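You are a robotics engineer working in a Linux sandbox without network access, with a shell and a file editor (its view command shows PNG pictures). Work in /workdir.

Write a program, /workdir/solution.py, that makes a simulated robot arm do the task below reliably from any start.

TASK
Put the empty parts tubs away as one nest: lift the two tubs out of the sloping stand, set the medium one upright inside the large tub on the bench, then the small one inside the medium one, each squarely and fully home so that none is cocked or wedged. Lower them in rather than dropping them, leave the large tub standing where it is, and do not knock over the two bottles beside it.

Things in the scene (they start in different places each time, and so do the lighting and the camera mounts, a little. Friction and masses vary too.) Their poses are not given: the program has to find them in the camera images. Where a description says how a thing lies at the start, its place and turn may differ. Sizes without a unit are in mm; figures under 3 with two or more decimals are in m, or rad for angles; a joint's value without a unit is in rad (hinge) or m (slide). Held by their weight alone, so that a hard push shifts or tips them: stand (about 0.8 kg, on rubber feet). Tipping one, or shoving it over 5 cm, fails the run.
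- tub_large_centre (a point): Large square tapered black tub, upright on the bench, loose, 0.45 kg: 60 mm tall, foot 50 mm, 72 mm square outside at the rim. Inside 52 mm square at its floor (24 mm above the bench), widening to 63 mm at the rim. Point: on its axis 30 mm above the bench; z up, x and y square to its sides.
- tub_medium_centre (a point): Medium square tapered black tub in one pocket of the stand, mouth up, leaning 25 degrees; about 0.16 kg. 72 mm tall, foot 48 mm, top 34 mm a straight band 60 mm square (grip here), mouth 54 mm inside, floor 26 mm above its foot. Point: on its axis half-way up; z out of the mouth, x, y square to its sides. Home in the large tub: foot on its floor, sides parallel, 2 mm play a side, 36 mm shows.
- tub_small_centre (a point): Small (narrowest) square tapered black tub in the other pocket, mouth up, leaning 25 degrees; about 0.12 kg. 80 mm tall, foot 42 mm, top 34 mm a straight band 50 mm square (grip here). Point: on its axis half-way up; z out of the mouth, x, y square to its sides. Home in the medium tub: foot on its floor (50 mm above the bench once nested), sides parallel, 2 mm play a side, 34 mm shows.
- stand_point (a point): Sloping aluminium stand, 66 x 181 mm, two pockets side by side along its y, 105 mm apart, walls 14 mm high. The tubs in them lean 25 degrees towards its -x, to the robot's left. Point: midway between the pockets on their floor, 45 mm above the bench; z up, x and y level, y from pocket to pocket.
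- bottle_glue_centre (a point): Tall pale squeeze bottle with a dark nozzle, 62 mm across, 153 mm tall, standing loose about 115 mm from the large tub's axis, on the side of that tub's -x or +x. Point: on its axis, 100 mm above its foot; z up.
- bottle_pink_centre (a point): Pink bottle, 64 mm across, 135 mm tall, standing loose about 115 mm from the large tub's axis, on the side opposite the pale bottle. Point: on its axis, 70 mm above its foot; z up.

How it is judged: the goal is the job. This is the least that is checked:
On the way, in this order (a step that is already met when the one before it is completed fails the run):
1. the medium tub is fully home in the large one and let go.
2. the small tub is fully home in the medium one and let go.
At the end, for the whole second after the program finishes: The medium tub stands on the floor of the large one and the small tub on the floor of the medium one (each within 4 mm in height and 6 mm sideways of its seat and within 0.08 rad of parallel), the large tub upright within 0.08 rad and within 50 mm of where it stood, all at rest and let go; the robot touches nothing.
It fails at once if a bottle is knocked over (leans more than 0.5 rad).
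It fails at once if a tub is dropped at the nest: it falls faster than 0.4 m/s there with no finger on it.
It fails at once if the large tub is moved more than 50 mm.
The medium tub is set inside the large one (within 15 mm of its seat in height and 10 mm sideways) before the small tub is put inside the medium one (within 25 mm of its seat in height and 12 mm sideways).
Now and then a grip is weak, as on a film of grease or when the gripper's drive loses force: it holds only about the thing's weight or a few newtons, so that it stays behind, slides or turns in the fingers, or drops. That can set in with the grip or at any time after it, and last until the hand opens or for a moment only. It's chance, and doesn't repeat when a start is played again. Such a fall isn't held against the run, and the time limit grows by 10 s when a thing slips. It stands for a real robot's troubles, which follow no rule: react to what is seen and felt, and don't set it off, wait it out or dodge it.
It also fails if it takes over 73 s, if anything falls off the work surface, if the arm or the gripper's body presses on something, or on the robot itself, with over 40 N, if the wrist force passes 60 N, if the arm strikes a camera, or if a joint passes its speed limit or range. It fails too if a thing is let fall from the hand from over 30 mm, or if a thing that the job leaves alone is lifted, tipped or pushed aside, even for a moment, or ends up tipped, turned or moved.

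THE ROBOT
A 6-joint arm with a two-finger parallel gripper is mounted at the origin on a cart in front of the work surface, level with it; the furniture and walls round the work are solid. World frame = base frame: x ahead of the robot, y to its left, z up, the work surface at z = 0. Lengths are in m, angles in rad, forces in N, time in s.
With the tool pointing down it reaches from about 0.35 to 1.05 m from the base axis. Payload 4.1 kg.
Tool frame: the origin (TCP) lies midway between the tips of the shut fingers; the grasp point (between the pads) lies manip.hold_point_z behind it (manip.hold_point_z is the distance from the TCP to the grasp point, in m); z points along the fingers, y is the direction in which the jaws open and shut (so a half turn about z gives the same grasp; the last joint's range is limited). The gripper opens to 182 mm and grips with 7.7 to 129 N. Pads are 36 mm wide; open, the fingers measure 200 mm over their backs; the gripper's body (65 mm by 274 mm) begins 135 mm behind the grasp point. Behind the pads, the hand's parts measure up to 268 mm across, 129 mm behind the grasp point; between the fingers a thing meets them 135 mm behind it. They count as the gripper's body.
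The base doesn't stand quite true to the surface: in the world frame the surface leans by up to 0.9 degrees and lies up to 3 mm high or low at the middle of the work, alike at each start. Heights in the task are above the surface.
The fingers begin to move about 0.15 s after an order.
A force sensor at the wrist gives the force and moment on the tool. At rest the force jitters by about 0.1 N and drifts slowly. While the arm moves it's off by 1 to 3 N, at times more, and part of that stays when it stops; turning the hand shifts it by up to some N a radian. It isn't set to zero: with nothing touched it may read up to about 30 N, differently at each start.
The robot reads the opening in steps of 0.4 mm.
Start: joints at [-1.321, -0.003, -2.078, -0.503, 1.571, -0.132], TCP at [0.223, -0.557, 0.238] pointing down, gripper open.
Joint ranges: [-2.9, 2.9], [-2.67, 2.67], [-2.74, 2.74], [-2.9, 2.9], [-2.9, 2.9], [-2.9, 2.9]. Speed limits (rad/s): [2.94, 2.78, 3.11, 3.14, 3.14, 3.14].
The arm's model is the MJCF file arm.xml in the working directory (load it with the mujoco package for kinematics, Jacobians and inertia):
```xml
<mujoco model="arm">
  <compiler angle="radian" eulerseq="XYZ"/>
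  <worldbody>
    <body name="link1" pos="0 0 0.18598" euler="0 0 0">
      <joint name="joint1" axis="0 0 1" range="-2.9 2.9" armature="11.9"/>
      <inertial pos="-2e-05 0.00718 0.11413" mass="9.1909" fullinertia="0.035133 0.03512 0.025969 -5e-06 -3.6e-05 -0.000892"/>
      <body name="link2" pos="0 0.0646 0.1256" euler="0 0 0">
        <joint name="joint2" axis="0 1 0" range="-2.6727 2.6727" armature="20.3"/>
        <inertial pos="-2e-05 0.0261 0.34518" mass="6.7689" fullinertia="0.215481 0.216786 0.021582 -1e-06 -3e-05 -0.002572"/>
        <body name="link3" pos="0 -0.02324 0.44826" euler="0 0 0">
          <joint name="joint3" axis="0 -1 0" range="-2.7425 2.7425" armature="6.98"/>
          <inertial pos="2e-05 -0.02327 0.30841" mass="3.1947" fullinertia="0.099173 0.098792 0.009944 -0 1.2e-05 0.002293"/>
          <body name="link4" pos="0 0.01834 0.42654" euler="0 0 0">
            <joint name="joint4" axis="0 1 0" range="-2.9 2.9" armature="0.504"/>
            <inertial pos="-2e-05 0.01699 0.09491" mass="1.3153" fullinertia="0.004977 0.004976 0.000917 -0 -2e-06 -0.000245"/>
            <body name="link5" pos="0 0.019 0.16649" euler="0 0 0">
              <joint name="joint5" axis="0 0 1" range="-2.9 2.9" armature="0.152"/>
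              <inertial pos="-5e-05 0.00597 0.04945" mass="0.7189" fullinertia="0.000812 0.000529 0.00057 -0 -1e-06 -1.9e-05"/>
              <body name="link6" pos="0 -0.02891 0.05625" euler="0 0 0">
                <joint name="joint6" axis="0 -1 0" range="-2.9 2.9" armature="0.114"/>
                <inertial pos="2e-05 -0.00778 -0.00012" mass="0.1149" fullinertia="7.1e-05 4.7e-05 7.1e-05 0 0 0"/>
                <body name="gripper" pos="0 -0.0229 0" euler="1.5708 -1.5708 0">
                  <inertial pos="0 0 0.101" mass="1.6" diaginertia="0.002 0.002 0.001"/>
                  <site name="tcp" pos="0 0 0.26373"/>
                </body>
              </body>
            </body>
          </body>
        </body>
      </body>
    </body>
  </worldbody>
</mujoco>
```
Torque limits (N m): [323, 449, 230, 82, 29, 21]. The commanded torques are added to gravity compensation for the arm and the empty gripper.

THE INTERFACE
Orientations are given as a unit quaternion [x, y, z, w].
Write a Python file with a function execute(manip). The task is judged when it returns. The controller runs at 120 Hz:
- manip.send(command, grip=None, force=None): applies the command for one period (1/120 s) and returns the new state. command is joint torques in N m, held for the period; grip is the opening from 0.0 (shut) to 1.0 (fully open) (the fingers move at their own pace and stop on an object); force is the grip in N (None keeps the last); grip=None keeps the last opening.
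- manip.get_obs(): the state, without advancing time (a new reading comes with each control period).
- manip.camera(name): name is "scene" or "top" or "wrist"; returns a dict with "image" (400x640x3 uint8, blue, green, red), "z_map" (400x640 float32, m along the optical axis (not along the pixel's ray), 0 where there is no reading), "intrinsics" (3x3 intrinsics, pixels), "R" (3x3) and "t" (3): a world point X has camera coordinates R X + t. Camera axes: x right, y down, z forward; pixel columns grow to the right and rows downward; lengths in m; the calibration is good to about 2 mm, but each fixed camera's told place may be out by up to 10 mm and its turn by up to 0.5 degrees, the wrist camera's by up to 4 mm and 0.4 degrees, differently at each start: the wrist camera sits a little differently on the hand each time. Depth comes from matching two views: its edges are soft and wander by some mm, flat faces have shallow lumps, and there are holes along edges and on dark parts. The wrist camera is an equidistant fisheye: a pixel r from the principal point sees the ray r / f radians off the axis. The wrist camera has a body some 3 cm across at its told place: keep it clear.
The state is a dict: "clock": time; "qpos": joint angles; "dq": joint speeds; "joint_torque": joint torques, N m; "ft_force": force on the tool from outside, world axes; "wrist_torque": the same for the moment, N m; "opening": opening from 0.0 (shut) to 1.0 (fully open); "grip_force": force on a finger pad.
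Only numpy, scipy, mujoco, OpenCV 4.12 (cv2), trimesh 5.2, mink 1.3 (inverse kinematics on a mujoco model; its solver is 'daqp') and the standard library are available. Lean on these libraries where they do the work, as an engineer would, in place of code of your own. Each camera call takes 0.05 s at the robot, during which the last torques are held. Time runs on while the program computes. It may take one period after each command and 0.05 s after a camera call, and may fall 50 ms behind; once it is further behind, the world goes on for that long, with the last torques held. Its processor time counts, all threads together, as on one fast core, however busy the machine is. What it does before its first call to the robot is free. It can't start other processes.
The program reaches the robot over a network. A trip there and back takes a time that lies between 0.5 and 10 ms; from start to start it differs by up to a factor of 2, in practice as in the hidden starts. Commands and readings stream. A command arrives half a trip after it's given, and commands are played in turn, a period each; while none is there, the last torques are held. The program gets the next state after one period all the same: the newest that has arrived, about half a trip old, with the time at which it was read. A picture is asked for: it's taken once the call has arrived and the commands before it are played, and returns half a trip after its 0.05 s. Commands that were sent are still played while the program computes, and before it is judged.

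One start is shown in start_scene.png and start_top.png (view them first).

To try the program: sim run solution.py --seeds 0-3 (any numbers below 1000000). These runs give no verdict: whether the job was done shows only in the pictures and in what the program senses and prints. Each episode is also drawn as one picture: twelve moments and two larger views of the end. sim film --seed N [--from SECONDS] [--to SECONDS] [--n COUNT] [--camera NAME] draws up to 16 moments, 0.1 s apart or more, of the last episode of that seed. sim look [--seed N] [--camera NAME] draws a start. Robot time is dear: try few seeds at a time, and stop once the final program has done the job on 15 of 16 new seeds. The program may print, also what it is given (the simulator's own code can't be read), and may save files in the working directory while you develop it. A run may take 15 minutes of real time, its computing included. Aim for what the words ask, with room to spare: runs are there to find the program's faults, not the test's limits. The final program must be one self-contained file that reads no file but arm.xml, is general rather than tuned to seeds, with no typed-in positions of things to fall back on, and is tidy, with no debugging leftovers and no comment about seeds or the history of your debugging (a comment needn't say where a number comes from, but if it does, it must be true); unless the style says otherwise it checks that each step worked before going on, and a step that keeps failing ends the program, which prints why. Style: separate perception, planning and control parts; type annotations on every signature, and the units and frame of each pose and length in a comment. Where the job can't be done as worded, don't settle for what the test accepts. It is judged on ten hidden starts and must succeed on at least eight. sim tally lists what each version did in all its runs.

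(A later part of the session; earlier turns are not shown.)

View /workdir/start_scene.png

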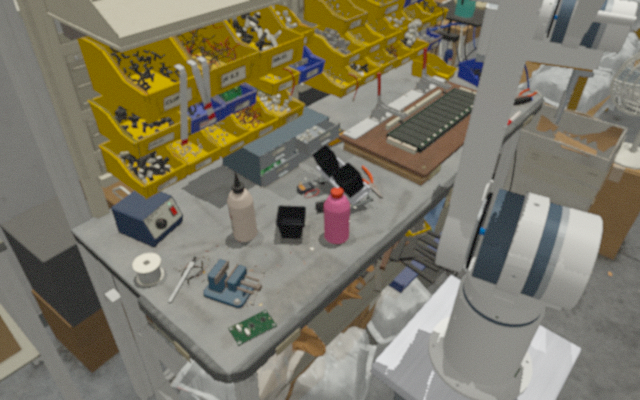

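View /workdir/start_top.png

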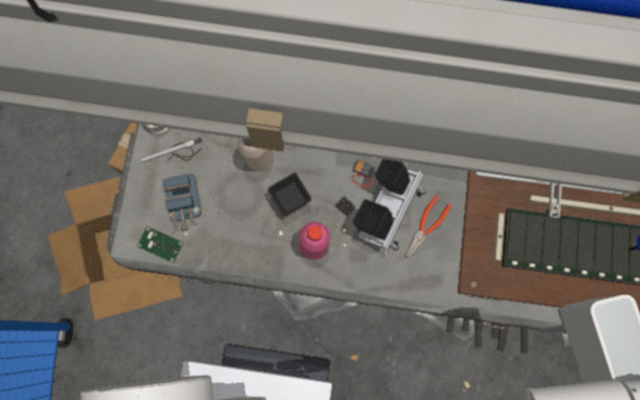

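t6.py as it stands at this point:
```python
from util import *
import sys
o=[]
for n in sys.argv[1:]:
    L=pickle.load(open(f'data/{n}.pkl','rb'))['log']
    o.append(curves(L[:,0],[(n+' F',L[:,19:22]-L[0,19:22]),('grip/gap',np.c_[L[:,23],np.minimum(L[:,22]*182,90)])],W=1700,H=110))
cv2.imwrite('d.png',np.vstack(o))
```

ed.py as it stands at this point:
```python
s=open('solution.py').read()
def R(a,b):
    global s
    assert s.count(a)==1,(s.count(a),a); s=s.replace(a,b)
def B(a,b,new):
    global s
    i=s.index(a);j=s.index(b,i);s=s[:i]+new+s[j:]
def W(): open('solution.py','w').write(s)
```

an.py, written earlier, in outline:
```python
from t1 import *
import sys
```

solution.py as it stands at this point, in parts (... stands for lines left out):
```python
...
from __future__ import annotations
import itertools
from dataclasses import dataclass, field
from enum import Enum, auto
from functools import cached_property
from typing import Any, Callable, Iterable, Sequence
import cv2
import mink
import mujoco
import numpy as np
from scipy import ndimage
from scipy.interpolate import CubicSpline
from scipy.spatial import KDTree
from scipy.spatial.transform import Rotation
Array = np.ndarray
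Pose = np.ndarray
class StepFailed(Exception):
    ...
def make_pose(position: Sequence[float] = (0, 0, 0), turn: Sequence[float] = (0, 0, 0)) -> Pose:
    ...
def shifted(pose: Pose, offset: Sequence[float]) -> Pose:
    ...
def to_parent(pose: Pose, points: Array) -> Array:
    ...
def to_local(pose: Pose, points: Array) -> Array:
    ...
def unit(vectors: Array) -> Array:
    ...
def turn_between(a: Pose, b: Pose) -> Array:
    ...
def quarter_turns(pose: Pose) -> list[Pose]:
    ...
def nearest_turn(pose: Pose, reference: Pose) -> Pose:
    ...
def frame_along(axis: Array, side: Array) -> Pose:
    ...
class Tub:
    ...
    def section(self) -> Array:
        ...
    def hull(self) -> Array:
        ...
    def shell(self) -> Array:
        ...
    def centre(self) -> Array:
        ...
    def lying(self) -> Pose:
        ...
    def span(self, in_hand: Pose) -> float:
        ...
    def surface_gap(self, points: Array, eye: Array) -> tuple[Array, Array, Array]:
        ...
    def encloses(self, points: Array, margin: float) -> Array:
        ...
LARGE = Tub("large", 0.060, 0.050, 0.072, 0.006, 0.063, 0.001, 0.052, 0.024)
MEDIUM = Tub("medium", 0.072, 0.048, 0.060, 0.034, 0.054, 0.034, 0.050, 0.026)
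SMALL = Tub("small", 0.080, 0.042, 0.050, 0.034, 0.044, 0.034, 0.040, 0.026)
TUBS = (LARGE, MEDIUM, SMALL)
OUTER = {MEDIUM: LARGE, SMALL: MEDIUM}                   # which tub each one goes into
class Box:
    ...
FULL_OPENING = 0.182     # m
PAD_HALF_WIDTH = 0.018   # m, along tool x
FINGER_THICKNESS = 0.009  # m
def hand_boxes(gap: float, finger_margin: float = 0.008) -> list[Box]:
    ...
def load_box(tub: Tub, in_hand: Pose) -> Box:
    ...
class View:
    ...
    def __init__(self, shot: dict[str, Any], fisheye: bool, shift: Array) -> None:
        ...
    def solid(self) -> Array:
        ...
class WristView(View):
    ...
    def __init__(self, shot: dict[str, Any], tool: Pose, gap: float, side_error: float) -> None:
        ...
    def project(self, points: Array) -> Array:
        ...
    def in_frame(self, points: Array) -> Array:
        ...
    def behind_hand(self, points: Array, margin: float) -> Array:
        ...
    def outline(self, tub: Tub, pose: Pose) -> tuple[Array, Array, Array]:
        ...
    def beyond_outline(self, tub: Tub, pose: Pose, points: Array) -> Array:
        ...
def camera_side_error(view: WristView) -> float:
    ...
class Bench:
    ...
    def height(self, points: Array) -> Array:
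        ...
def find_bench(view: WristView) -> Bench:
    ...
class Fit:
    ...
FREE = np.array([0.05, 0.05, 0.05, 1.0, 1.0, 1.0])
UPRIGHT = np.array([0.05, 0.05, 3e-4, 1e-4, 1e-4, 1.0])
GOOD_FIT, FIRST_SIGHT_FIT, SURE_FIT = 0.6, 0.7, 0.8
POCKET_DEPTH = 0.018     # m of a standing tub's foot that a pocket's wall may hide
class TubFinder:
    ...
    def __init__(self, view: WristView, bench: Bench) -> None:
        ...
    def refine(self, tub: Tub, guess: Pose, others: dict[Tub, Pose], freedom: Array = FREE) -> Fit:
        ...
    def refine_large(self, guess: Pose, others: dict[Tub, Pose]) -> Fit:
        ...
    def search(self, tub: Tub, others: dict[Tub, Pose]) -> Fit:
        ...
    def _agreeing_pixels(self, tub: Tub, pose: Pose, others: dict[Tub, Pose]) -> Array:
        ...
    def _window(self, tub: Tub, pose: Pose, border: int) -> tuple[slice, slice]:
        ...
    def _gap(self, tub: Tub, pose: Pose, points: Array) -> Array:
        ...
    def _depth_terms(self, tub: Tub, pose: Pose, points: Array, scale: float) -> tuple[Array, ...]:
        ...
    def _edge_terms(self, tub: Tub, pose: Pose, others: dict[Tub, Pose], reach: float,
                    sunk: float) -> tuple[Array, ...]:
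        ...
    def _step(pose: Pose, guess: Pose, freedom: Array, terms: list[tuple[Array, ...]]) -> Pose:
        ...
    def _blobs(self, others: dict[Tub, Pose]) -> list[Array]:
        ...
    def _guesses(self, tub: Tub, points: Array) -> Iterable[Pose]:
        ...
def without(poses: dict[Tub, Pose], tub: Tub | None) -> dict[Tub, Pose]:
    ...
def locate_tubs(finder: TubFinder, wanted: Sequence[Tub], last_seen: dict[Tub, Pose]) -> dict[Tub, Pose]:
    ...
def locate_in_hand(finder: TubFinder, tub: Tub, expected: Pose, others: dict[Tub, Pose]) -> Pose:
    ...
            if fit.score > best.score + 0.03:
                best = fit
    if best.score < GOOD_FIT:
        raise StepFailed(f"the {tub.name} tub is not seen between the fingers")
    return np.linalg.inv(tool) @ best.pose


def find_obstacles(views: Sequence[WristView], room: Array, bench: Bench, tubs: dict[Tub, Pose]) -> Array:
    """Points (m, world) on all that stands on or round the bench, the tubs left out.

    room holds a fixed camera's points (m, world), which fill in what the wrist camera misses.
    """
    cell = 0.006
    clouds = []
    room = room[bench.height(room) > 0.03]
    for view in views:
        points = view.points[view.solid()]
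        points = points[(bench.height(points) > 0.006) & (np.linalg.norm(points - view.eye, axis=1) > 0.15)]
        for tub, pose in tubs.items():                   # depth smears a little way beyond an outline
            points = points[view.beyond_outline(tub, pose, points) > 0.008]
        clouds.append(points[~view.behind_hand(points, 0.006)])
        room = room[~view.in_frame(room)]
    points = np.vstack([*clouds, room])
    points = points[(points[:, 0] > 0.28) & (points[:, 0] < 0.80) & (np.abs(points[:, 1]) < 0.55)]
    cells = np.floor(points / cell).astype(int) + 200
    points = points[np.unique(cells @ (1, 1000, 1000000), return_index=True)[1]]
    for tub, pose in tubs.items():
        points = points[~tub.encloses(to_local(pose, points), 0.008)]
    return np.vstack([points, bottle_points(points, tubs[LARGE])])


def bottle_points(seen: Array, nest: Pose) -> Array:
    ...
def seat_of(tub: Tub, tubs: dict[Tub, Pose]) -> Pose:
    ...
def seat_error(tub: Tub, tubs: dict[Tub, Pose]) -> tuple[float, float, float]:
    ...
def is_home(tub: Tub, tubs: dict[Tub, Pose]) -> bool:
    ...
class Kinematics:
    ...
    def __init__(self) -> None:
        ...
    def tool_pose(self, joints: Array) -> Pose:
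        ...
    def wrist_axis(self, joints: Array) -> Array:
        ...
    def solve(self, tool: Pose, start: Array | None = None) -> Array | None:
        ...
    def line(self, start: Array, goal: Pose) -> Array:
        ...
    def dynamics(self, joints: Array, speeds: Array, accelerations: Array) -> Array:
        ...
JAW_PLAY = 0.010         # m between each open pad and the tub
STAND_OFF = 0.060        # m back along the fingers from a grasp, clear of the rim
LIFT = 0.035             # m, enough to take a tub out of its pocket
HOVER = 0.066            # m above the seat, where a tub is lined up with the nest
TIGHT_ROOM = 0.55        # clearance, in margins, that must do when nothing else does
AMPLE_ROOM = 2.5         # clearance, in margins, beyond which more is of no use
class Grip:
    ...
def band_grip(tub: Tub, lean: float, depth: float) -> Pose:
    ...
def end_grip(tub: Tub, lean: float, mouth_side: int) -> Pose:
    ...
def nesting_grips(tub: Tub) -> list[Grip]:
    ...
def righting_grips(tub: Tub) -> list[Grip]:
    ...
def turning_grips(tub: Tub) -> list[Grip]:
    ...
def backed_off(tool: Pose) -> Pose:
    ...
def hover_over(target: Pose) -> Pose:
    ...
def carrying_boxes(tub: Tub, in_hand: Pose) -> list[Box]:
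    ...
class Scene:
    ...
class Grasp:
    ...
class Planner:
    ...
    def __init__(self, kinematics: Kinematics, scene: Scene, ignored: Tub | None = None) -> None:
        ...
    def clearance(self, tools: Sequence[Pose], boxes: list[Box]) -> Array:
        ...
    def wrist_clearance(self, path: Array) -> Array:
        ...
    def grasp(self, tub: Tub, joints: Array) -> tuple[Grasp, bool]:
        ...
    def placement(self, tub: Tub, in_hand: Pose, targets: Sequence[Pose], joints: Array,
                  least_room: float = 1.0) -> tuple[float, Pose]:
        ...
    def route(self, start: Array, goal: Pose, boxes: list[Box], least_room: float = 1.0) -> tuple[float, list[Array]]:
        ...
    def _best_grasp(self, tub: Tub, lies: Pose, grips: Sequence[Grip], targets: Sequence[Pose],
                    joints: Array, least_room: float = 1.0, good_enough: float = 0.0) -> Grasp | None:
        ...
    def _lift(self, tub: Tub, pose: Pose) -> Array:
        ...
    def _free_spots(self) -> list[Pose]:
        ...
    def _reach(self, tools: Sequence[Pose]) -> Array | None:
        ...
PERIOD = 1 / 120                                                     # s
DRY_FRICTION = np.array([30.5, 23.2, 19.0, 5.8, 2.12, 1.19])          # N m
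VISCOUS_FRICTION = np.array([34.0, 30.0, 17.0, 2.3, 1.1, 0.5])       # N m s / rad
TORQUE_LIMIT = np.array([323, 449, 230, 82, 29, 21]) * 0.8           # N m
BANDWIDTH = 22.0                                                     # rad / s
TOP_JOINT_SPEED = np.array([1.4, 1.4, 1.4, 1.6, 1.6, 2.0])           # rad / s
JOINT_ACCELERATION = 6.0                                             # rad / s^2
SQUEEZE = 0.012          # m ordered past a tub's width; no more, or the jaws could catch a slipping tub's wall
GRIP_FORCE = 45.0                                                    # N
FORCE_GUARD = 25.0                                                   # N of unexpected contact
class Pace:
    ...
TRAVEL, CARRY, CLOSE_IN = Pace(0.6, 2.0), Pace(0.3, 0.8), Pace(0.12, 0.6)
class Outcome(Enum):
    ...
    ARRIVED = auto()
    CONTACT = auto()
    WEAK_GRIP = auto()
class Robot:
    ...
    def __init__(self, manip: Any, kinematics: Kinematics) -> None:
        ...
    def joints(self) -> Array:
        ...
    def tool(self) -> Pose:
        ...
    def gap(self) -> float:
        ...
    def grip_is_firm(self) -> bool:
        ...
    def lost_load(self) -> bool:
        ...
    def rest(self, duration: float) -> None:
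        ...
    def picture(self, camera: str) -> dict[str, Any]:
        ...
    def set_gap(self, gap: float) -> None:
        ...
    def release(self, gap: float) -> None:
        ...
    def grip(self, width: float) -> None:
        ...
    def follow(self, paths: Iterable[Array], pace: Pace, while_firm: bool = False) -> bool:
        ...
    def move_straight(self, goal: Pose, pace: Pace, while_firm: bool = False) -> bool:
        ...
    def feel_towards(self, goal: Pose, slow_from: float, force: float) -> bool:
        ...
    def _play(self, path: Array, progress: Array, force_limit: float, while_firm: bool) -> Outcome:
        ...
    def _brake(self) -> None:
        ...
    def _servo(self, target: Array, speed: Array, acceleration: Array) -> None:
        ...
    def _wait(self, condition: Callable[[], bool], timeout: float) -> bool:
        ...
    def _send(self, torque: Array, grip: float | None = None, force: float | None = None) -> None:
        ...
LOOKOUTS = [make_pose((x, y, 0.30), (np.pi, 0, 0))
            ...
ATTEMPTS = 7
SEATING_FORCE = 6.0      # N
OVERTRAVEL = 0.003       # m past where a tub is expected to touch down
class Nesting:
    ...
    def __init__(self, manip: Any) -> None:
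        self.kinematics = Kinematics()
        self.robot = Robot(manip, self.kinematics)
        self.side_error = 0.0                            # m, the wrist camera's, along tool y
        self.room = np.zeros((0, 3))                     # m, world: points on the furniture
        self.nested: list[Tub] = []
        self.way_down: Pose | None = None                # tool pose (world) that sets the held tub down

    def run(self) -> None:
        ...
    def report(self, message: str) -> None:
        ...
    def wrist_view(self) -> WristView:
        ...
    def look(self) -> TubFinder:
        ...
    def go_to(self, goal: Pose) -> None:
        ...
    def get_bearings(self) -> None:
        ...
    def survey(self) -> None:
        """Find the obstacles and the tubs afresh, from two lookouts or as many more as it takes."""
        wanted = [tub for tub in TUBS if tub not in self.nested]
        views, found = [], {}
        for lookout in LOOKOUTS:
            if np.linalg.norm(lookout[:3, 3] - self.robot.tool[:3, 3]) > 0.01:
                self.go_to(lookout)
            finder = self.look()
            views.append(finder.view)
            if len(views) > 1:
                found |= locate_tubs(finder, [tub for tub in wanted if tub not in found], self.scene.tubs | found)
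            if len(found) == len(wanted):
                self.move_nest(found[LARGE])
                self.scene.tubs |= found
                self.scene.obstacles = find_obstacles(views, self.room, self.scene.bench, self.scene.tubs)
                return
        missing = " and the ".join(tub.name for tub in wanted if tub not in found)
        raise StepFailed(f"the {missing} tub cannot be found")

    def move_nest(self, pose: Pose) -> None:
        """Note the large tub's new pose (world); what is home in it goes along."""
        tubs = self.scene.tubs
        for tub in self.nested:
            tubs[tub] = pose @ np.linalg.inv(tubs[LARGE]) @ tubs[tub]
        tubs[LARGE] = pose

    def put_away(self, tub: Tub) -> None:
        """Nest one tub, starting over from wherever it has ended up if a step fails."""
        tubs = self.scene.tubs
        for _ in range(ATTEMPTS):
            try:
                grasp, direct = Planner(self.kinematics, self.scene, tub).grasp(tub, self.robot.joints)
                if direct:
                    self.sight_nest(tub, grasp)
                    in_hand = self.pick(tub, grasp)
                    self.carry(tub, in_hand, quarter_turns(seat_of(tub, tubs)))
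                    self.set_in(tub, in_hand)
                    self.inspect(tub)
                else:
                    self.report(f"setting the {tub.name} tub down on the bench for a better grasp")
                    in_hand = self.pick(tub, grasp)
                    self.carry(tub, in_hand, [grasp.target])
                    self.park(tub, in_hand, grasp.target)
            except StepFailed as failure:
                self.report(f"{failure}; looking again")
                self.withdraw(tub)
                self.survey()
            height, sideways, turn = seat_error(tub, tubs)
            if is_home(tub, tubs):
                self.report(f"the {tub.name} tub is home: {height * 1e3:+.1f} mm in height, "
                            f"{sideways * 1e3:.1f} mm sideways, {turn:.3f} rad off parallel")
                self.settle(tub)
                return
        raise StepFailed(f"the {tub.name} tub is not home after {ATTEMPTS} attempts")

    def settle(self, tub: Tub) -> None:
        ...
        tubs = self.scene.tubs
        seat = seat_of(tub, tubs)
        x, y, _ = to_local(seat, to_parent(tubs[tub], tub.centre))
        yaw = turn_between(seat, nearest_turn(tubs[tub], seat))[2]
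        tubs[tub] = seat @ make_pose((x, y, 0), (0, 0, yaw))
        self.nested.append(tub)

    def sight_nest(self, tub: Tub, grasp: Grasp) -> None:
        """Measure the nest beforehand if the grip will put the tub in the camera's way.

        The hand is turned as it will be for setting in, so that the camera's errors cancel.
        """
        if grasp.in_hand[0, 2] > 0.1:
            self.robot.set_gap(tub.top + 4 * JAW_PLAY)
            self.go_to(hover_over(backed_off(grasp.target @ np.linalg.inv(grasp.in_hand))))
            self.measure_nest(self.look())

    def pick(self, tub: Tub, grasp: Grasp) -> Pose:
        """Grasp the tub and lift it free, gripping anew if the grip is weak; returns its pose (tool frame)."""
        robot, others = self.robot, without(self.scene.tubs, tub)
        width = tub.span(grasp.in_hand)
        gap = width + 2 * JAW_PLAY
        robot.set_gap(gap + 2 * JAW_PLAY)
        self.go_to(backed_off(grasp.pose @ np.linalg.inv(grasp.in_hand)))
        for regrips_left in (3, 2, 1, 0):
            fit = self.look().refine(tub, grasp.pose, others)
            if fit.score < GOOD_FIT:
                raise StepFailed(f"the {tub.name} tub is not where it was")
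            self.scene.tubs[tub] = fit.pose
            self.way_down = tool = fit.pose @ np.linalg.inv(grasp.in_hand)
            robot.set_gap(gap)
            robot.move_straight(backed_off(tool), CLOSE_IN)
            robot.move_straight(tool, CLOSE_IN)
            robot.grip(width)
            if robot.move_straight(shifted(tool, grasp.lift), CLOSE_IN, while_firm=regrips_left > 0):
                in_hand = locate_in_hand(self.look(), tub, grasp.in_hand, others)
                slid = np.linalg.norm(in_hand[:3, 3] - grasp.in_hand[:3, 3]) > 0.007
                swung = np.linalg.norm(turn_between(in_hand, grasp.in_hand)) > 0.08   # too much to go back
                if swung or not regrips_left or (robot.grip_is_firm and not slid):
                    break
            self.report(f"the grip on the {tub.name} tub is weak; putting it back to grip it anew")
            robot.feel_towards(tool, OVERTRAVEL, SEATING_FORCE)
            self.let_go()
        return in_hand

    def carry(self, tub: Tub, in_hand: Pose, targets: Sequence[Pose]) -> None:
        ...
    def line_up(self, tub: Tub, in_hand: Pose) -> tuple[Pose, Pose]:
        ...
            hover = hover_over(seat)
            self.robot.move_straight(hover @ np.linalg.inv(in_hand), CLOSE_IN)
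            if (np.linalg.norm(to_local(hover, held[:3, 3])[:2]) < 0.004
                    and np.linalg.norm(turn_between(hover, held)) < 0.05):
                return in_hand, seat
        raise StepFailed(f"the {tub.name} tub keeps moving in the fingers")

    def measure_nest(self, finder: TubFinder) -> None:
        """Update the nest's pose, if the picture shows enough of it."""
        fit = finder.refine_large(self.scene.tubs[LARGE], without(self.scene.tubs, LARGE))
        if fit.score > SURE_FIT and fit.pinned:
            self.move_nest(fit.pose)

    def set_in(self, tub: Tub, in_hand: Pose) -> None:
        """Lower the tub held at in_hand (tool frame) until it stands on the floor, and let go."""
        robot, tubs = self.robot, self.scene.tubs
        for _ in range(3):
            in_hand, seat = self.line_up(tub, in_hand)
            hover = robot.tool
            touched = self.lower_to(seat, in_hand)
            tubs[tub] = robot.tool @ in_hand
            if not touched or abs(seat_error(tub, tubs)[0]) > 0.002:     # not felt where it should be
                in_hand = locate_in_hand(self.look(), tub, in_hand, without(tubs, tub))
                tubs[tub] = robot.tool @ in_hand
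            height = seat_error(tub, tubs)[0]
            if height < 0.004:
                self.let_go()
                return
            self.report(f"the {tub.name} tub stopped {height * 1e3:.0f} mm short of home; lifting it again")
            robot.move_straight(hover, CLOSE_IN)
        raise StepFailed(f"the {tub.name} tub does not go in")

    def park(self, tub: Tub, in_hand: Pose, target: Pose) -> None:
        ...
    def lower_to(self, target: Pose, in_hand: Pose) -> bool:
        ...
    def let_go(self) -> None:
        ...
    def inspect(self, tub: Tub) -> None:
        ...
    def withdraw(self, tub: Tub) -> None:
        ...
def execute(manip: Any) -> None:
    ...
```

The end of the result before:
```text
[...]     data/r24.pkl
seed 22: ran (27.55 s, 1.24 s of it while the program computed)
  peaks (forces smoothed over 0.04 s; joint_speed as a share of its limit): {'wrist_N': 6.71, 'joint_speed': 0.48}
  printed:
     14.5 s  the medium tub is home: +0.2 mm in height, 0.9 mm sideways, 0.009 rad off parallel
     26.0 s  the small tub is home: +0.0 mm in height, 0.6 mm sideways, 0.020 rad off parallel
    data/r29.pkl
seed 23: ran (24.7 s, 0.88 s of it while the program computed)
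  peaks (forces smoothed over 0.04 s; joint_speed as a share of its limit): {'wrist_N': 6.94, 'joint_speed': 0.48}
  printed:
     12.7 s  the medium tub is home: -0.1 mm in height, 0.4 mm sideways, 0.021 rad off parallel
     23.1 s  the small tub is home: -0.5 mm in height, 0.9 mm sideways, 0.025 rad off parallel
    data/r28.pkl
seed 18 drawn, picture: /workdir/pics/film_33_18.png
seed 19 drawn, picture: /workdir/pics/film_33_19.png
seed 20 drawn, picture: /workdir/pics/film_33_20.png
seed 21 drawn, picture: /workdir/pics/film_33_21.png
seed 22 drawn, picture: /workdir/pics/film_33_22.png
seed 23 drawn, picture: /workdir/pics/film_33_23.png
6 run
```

```bash
cd /workdir; python t6.py r24 r25 r26 r27 r28 r29; python an.py r26 | cut -c1-170
```

View /workdir/a.png

View /workdir/d.png

```text
4 t2.6 large 0.94 [ 0.4953 -0.2085  0.0017] [ 0.0109 -0.0011  0.9999] yaw 3.6 hand [0.0454 0.1285 0.2983] [ 0.0109  0.0011 -0.9999]
4 t2.6 medium 0.85 [ 0.4291 -0.0314  0.0459] [-0.0798  0.431   0.8988] yaw 15.5 hand [-0.0208 -0.0486  0.2541] [-0.0797 -0.431  -0.8988]
4 t2.6 small 0.96 [ 0.5283 -0.0008  0.0411] [-0.0903  0.3954  0.9141] yaw 14.7 hand [ 0.0785 -0.0792  0.2589] [-0.0903 -0.3954 -0.9141]
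5 t4.8 medium 0.97 [ 0.4272 -0.0299  0.0452] [-0.0388  0.4225  0.9055] yaw 12.5 hand [ 0.0071 -0.0022  0.1087] [-0.1367  0.0216 -0.9904]
6 t7.5 medium 0.93 [ 0.4262 -0.0142  0.0769] [-0.0692  0.4155  0.907 ] yaw 13.3 hand [ 0.0104 -0.      0.0475] [-0.2044 -0.     -0.9789]
7 t11.3 medium 0.97 [ 0.4945 -0.2086  0.0913] [ 0.0214 -0.0007  0.9998] yaw 3.7 hand [ 0.0111 -0.0001  0.0475] [-0.2138 -0.0002 -0.9769]
7 t11.3 large 0.91 [ 0.502  -0.209   0.0021] [ 0.0109 -0.0011  0.9999] yaw 3.2 hand [ 0.021  -0.0012  0.1366] [-0.2035  0.     -0.9791]
8 t11.8 medium 0.98 [ 0.5012 -0.2101  0.0915] [0.0111 0.0013 0.9999] yaw 3.1 hand [ 0.011  -0.0002  0.0476] [-0.2106 -0.0003 -0.9776]
8 t11.8 large 0.89 [ 0.5021 -0.209   0.0021] [ 0.0109 -0.0011  0.9999] yaw 2.8 hand [0.0279 0.0009 0.1353] [-0.2103 -0.0027 -0.9776]
9 t15.6 medium 0.97 [ 0.5019 -0.209   0.0254] [ 0.0086 -0.0121  0.9999] yaw 3.3 hand [0.0112 0.0014 0.1075] [-0.2076 -0.015  -0.9781]
9 t15.6 large 0.84 [ 0.5021 -0.2088  0.0018] [ 0.0109 -0.0011  0.9999] yaw 3.2 hand [0.0157 0.0016 0.1306] [-0.2104 -0.0041 -0.9776]
10 t19.2 small 0.99 [ 0.526  -0.0007  0.0427] [-0.0616  0.4074  0.9111] yaw 14.3 hand [-0.002   0.0002  0.1121] [ 0.0301 -0.0056 -0.9995]
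11 t21.9 small 0.94 [0.5235 0.0134 0.074 ] [-0.069   0.4043  0.912 ] yaw 14.5 hand [0.0007 0.0001 0.0544] [-0.008 -0.    -1.   ]
12 t24.4 small 0.97 [ 0.5024 -0.2094  0.1179] [ 0.0074 -0.0011  1.    ] yaw 3.3 hand [0.001  0.0001 0.0542] [-0.0116 -0.0001 -0.9999]
12 t24.4 large 0.68 [ 0.4962 -0.2096  0.0017] [ 0.0109 -0.0011  0.9999] yaw 3.4 hand [-0.0029  0.      0.1705] [-0.0081  0.0002 -1.    ]
13 t28.1 small 0.97 [ 0.5016 -0.2109  0.0513] [0.0055 0.0068 1.    ] yaw 3.4 hand [0.0005 0.001  0.1147] [-0.016  -0.0084 -0.9998]
13 t28.1 large 0.98 [ 0.4972 -0.2093  0.0017] [ 0.0109 -0.0011  0.9999] yaw 2.6 hand [-0.0027 -0.0007  0.1644] [-0.011  -0.0001 -0.9999]
```

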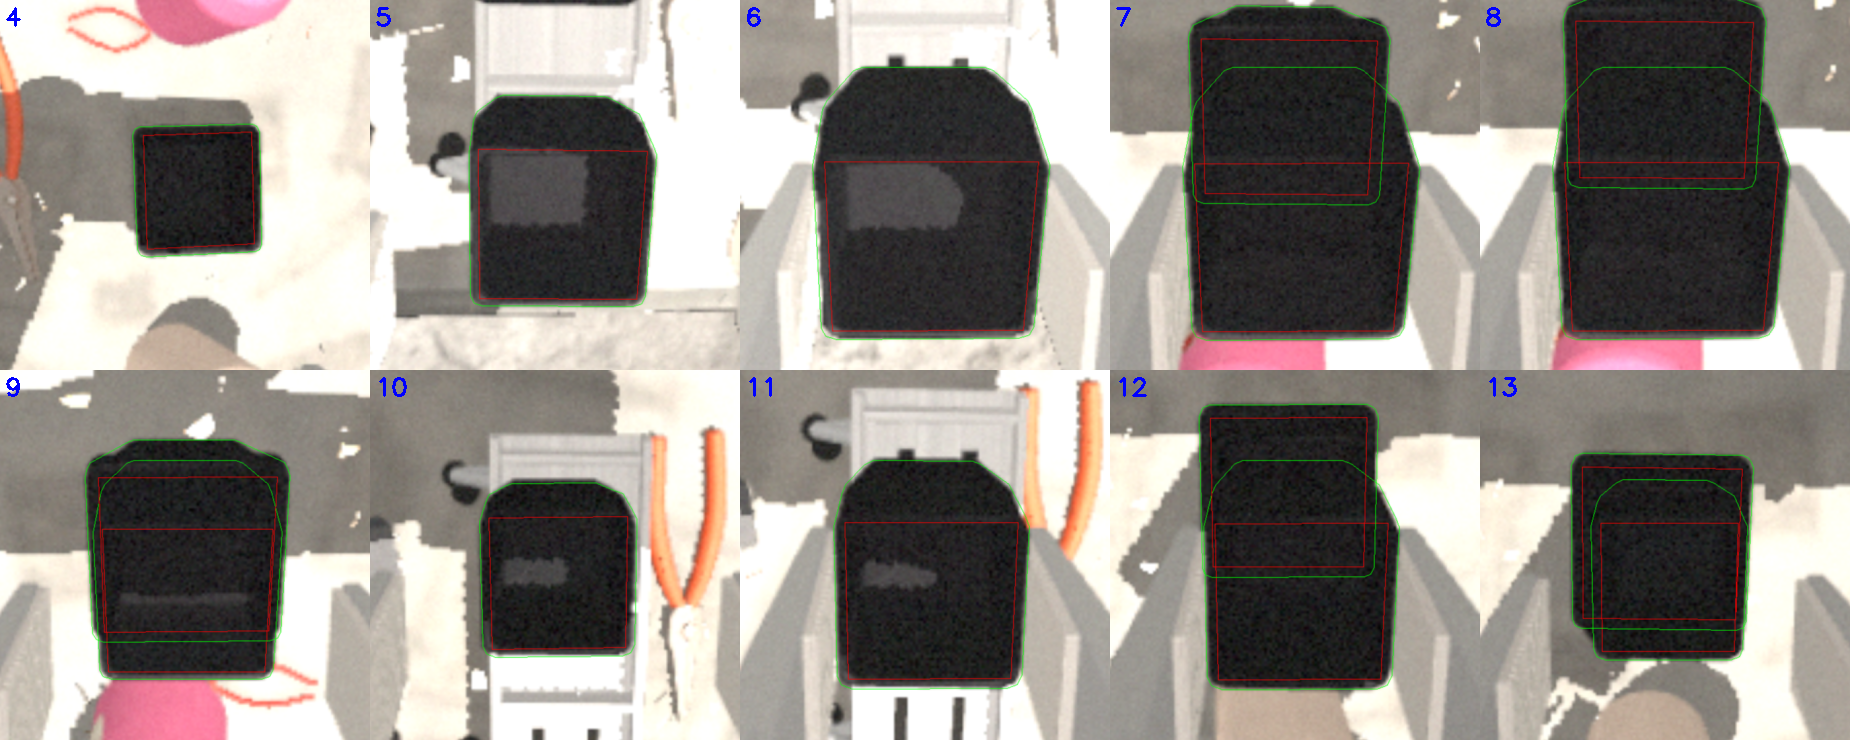

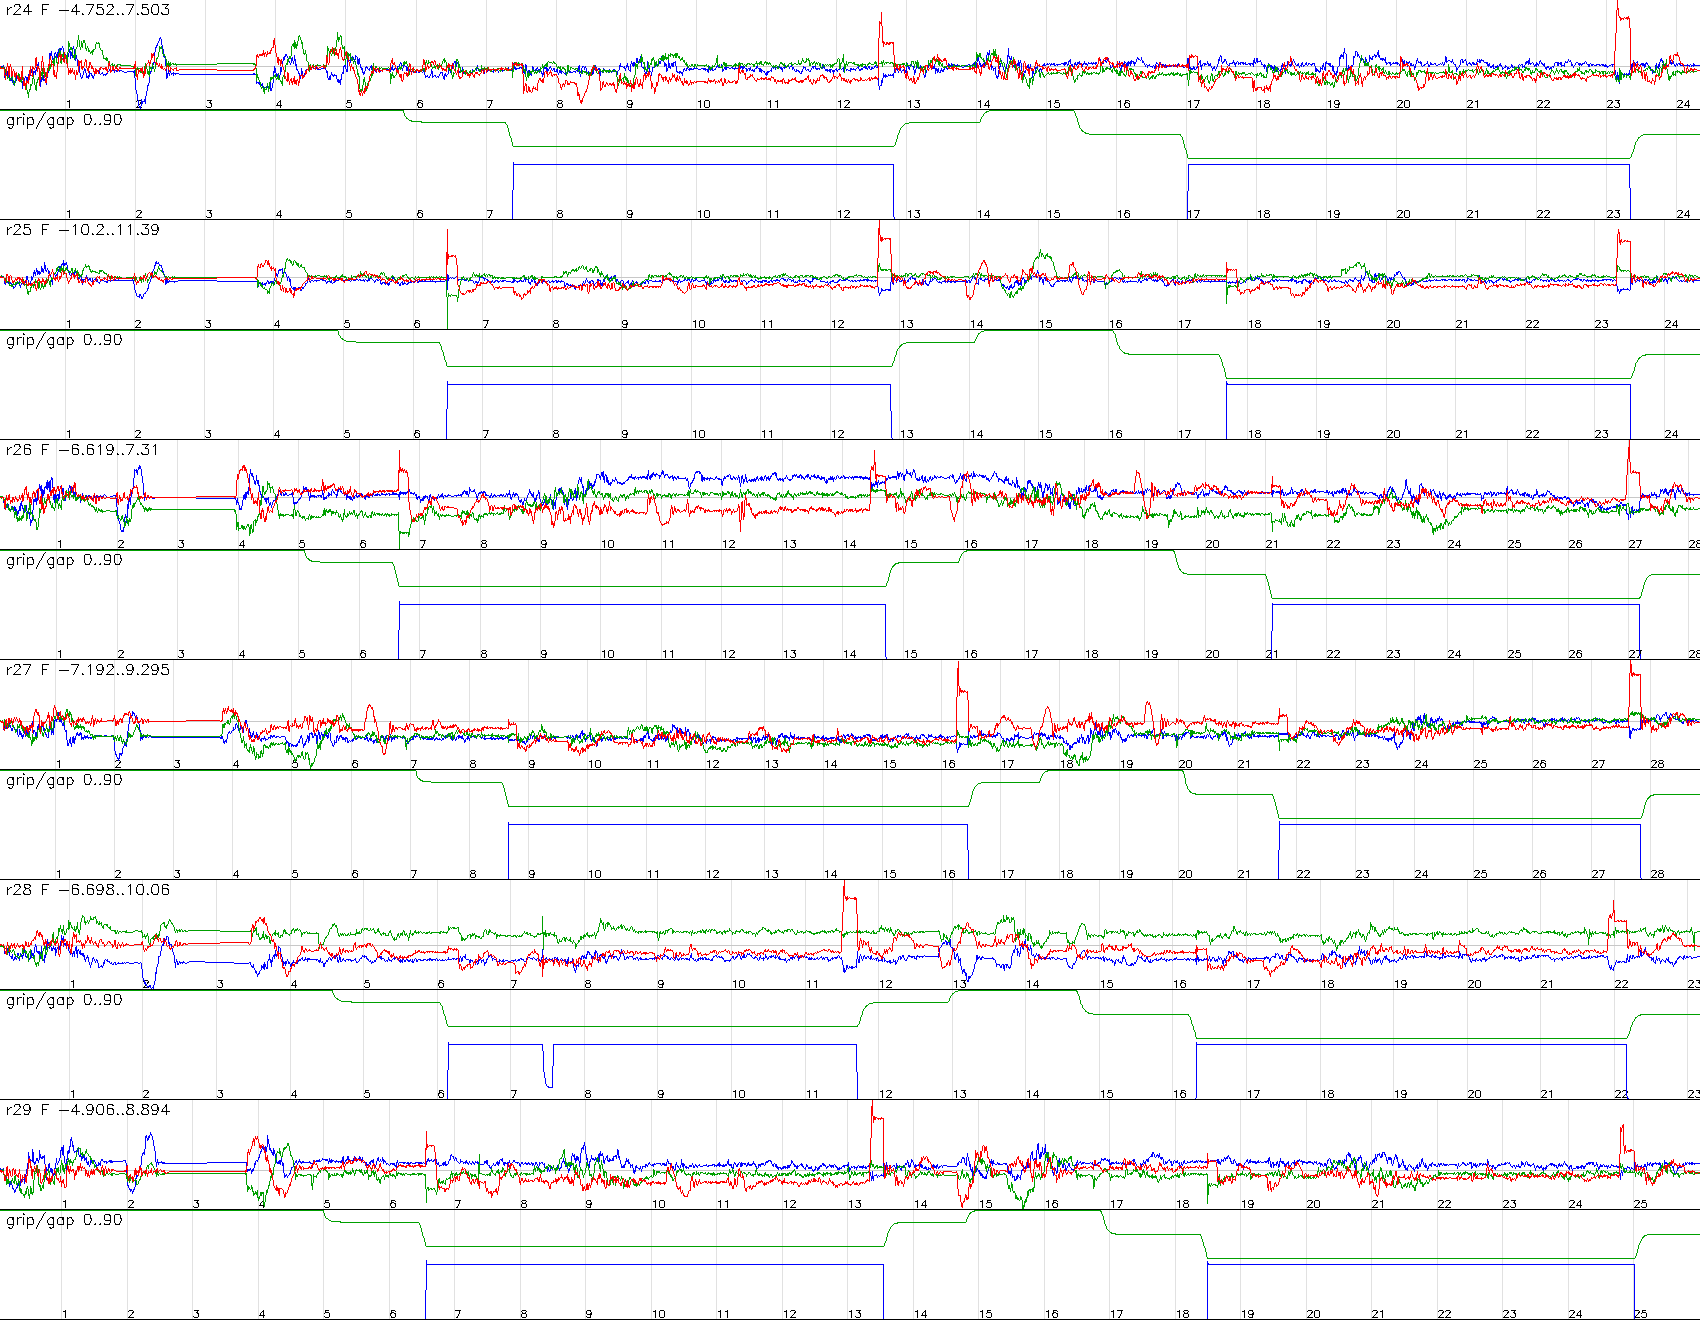

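```bash
cd /workdir; export OMP_NUM_THREADS=1 OPENBLAS_NUM_THREADS=1; python - <<'E'
from ed import *
R('''def find_obstacles(''','''def with_nest_at(tubs: dict[Tub, Pose], nested: Sequence[Tub], pose: Pose) -> dict[Tub, Pose]:
    """The tubs' poses (world) with the large one moved to pose (world), and the nested ones along."""
    move = pose @ np.linalg.inv(tubs[LARGE])
    return tubs | {tub: move @ tubs[tub] for tub in (LARGE, *nested)}


def locate_nest(finder: TubFinder, tubs: dict[Tub, Pose], nested: Sequence[Tub]) -> Pose | None:
    """The large tub's pose (world) near where it was last seen; None if too little of it shows."""
    for _ in range(3):
        fit = finder.refine_large(tubs[LARGE], without(tubs, LARGE))
        tubs = with_nest_at(tubs, nested, fit.pose)
    return fit.pose if fit.score > SURE_FIT and fit.pinned else None


def find_obstacles(''')
R('''                self.move_nest(found[LARGE])
                self.scene.tubs |= found
''','''                if self.nested:
                    self.scene.tubs |= with_nest_at(self.scene.tubs, self.nested, found[LARGE])
                self.scene.tubs |= found
                self.nest_seen_from = None
''')
B('    def move_nest','    def put_away','')
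B('    def sight_nest','    def pick(self','''    def sight_nest(self, tub: Tub, grasp: Grasp) -> None:
        """Measure the nest with the empty hand turned as it will be for setting in.

        The camera's errors then cancel, even if the tub in the hand comes to hide the nest.
        """
        tool = grasp.target @ np.linalg.inv(grasp.in_hand)
        if self.nest_seen_from is None or np.linalg.norm(turn_between(self.nest_seen_from, tool)) > 0.25:
            self.robot.set_gap(tub.top + 4 * JAW_PLAY)
            self.go_to(hover_over(backed_off(tool)))
            if not self.measure_nest(self.look()):
                self.report("the nest is not clear to see from here; going by its last known place")

''')
B('    def measure_nest','    def set_in','''    def measure_nest(self, finder: TubFinder) -> bool:
        """Update the nest's pose if the picture shows enough of it; returns whether it does."""
        pose = locate_nest(finder, self.scene.tubs, self.nested)
        if pose is not None:
            self.scene.tubs |= with_nest_at(self.scene.tubs, self.nested, pose)
            self.nest_seen_from = finder.view.tool
        return pose is not None

''')
R('''        self.way_down: Pose''','''        self.nest_seen_from: Pose | None = None          # tool pose (world) of the last close look at it
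        self.way_down: Pose''')
W()
E
cat > t14.py <<'E'
from an import *
for n in sys.argv[1:]:
    d=load(n);sh=d['shots'];out=[]
    for i in range(5,len(sh)):
        fs=[x for x in d['fits'] if x[0]==i and x[1]=='large']
        if not fs or K.tool_pose(sh[i][1]['qpos'])[2,3]>.29: continue
        s,nm,g,o,fr,p,sc=fs[0];T={TB[k]:v for k,v in o.items()};T[S.LARGE]=g;f=d['F'](i)
        nested=[S.MEDIUM] if np.linalg.norm(T[S.SMALL][:2,3]-g[:2,3])<.03 else []
        r=[S.locate_nest(f,S.with_nest_at(T,nested,S.shifted(g,dd)),nested) for dd in((0,0,0),(.005,0,0),(-.005,0,0),(0,.005,0),(0,-.005,0))]
        ok=[x[:2,3] for x in r if x is not None];out.append('%d:%d/%.1f/%.1f'%(i,len(ok),np.ptp(ok,axis=0).max()*1e3 if ok else 0,np.linalg.norm(ok[0]-g[:2,3])*1e3 if ok else 0))
    print(n,*out)
E
python t14.py r24 r25 r26 r27 r28 r29 r16 r17 & python t14.py r2 r3 r4 r5 r6 r7 r8 r9 r10 r21; wait
```

```text
r24 5:5/0.0/0.5 8:0/0.0/0.0 9:5/0.0/0.3 12:5/0.0/1.2 13:5/0.0/0.1
r25 7:5/0.0/0.4 8:5/0.0/0.1 11:5/0.1/0.1 12:5/0.0/0.2
r26 7:5/0.0/6.8 8:5/0.0/0.1 9:5/0.0/0.2 12:5/0.1/6.0 13:5/0.1/4.9
r27 5:5/0.0/2.0 8:0/0.0/0.0 9:5/0.0/0.4 12:5/0.1/2.5 13:5/0.0/0.4
r28 7:5/0.1/2.1 8:5/0.0/0.2 9:5/0.0/2.1 12:0/0.0/0.0 13:4/0.0/0.3
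r29 7:5/0.1/0.4 8:5/0.0/0.2 9:5/0.0/0.2 12:5/0.0/0.6 13:5/0.0/0.1
r16 6:5/0.0/2.2 9:0/0.0/0.0 11:0/0.0/0.0 12:5/0.0/0.3 15:5/0.1/0.2 17:4/0.0/0.3
r17 7:5/0.1/1.1 9:5/0.0/0.2 10:5/0.0/0.6 13:0/0.0/0.0 15:5/0.0/0.7
r2 7:0/0.0/0.0 9:5/0.0/1.2 12:5/0.1/0.4 14:5/0.0/0.6
r3 7:5/0.0/2.2 9:5/0.0/0.6 12:5/0.1/2.2 14:5/0.1/0.3
r4 7:5/0.0/5.7 8:5/0.0/0.1 10:0/0.0/0.0 13:5/0.1/5.3 15:5/0.1/0.2
r5 8:5/0.2/4.2 10:5/0.0/0.2 13:0/0.0/0.0
r6 7:5/0.0/1.8 9:5/0.0/0.7 12:5/0.0/2.2 14:5/0.0/0.2
r7 7:5/0.0/4.2 9:5/0.0/0.6 16:5/0.1/0.9 18:5/0.1/0.2
r8 7:5/0.1/1.1 10:5/0.0/0.1 13:5/0.0/3.8 16:5/0.0/0.4
r9 7:5/0.2/1.8 10:5/0.0/0.3 13:5/0.0/2.9 16:5/0.0/0.2
r10 7:5/0.1/1.0 9:5/0.0/0.2 12:0/0.0/0.0 13:0/0.0/0.0 14:0/0.0/0.0 15:0/0.0/0.0 16:0/0.0/0.0 21:5/0.0/0.5 24:5/0.0/0.3
r21 10:5/0.1/1.5 12:5/0.1/0.3 23:5/0.0/3.3 24:5/0.0/0.1 26:5/0.0/0.1 28:5/0.1/0.1
```

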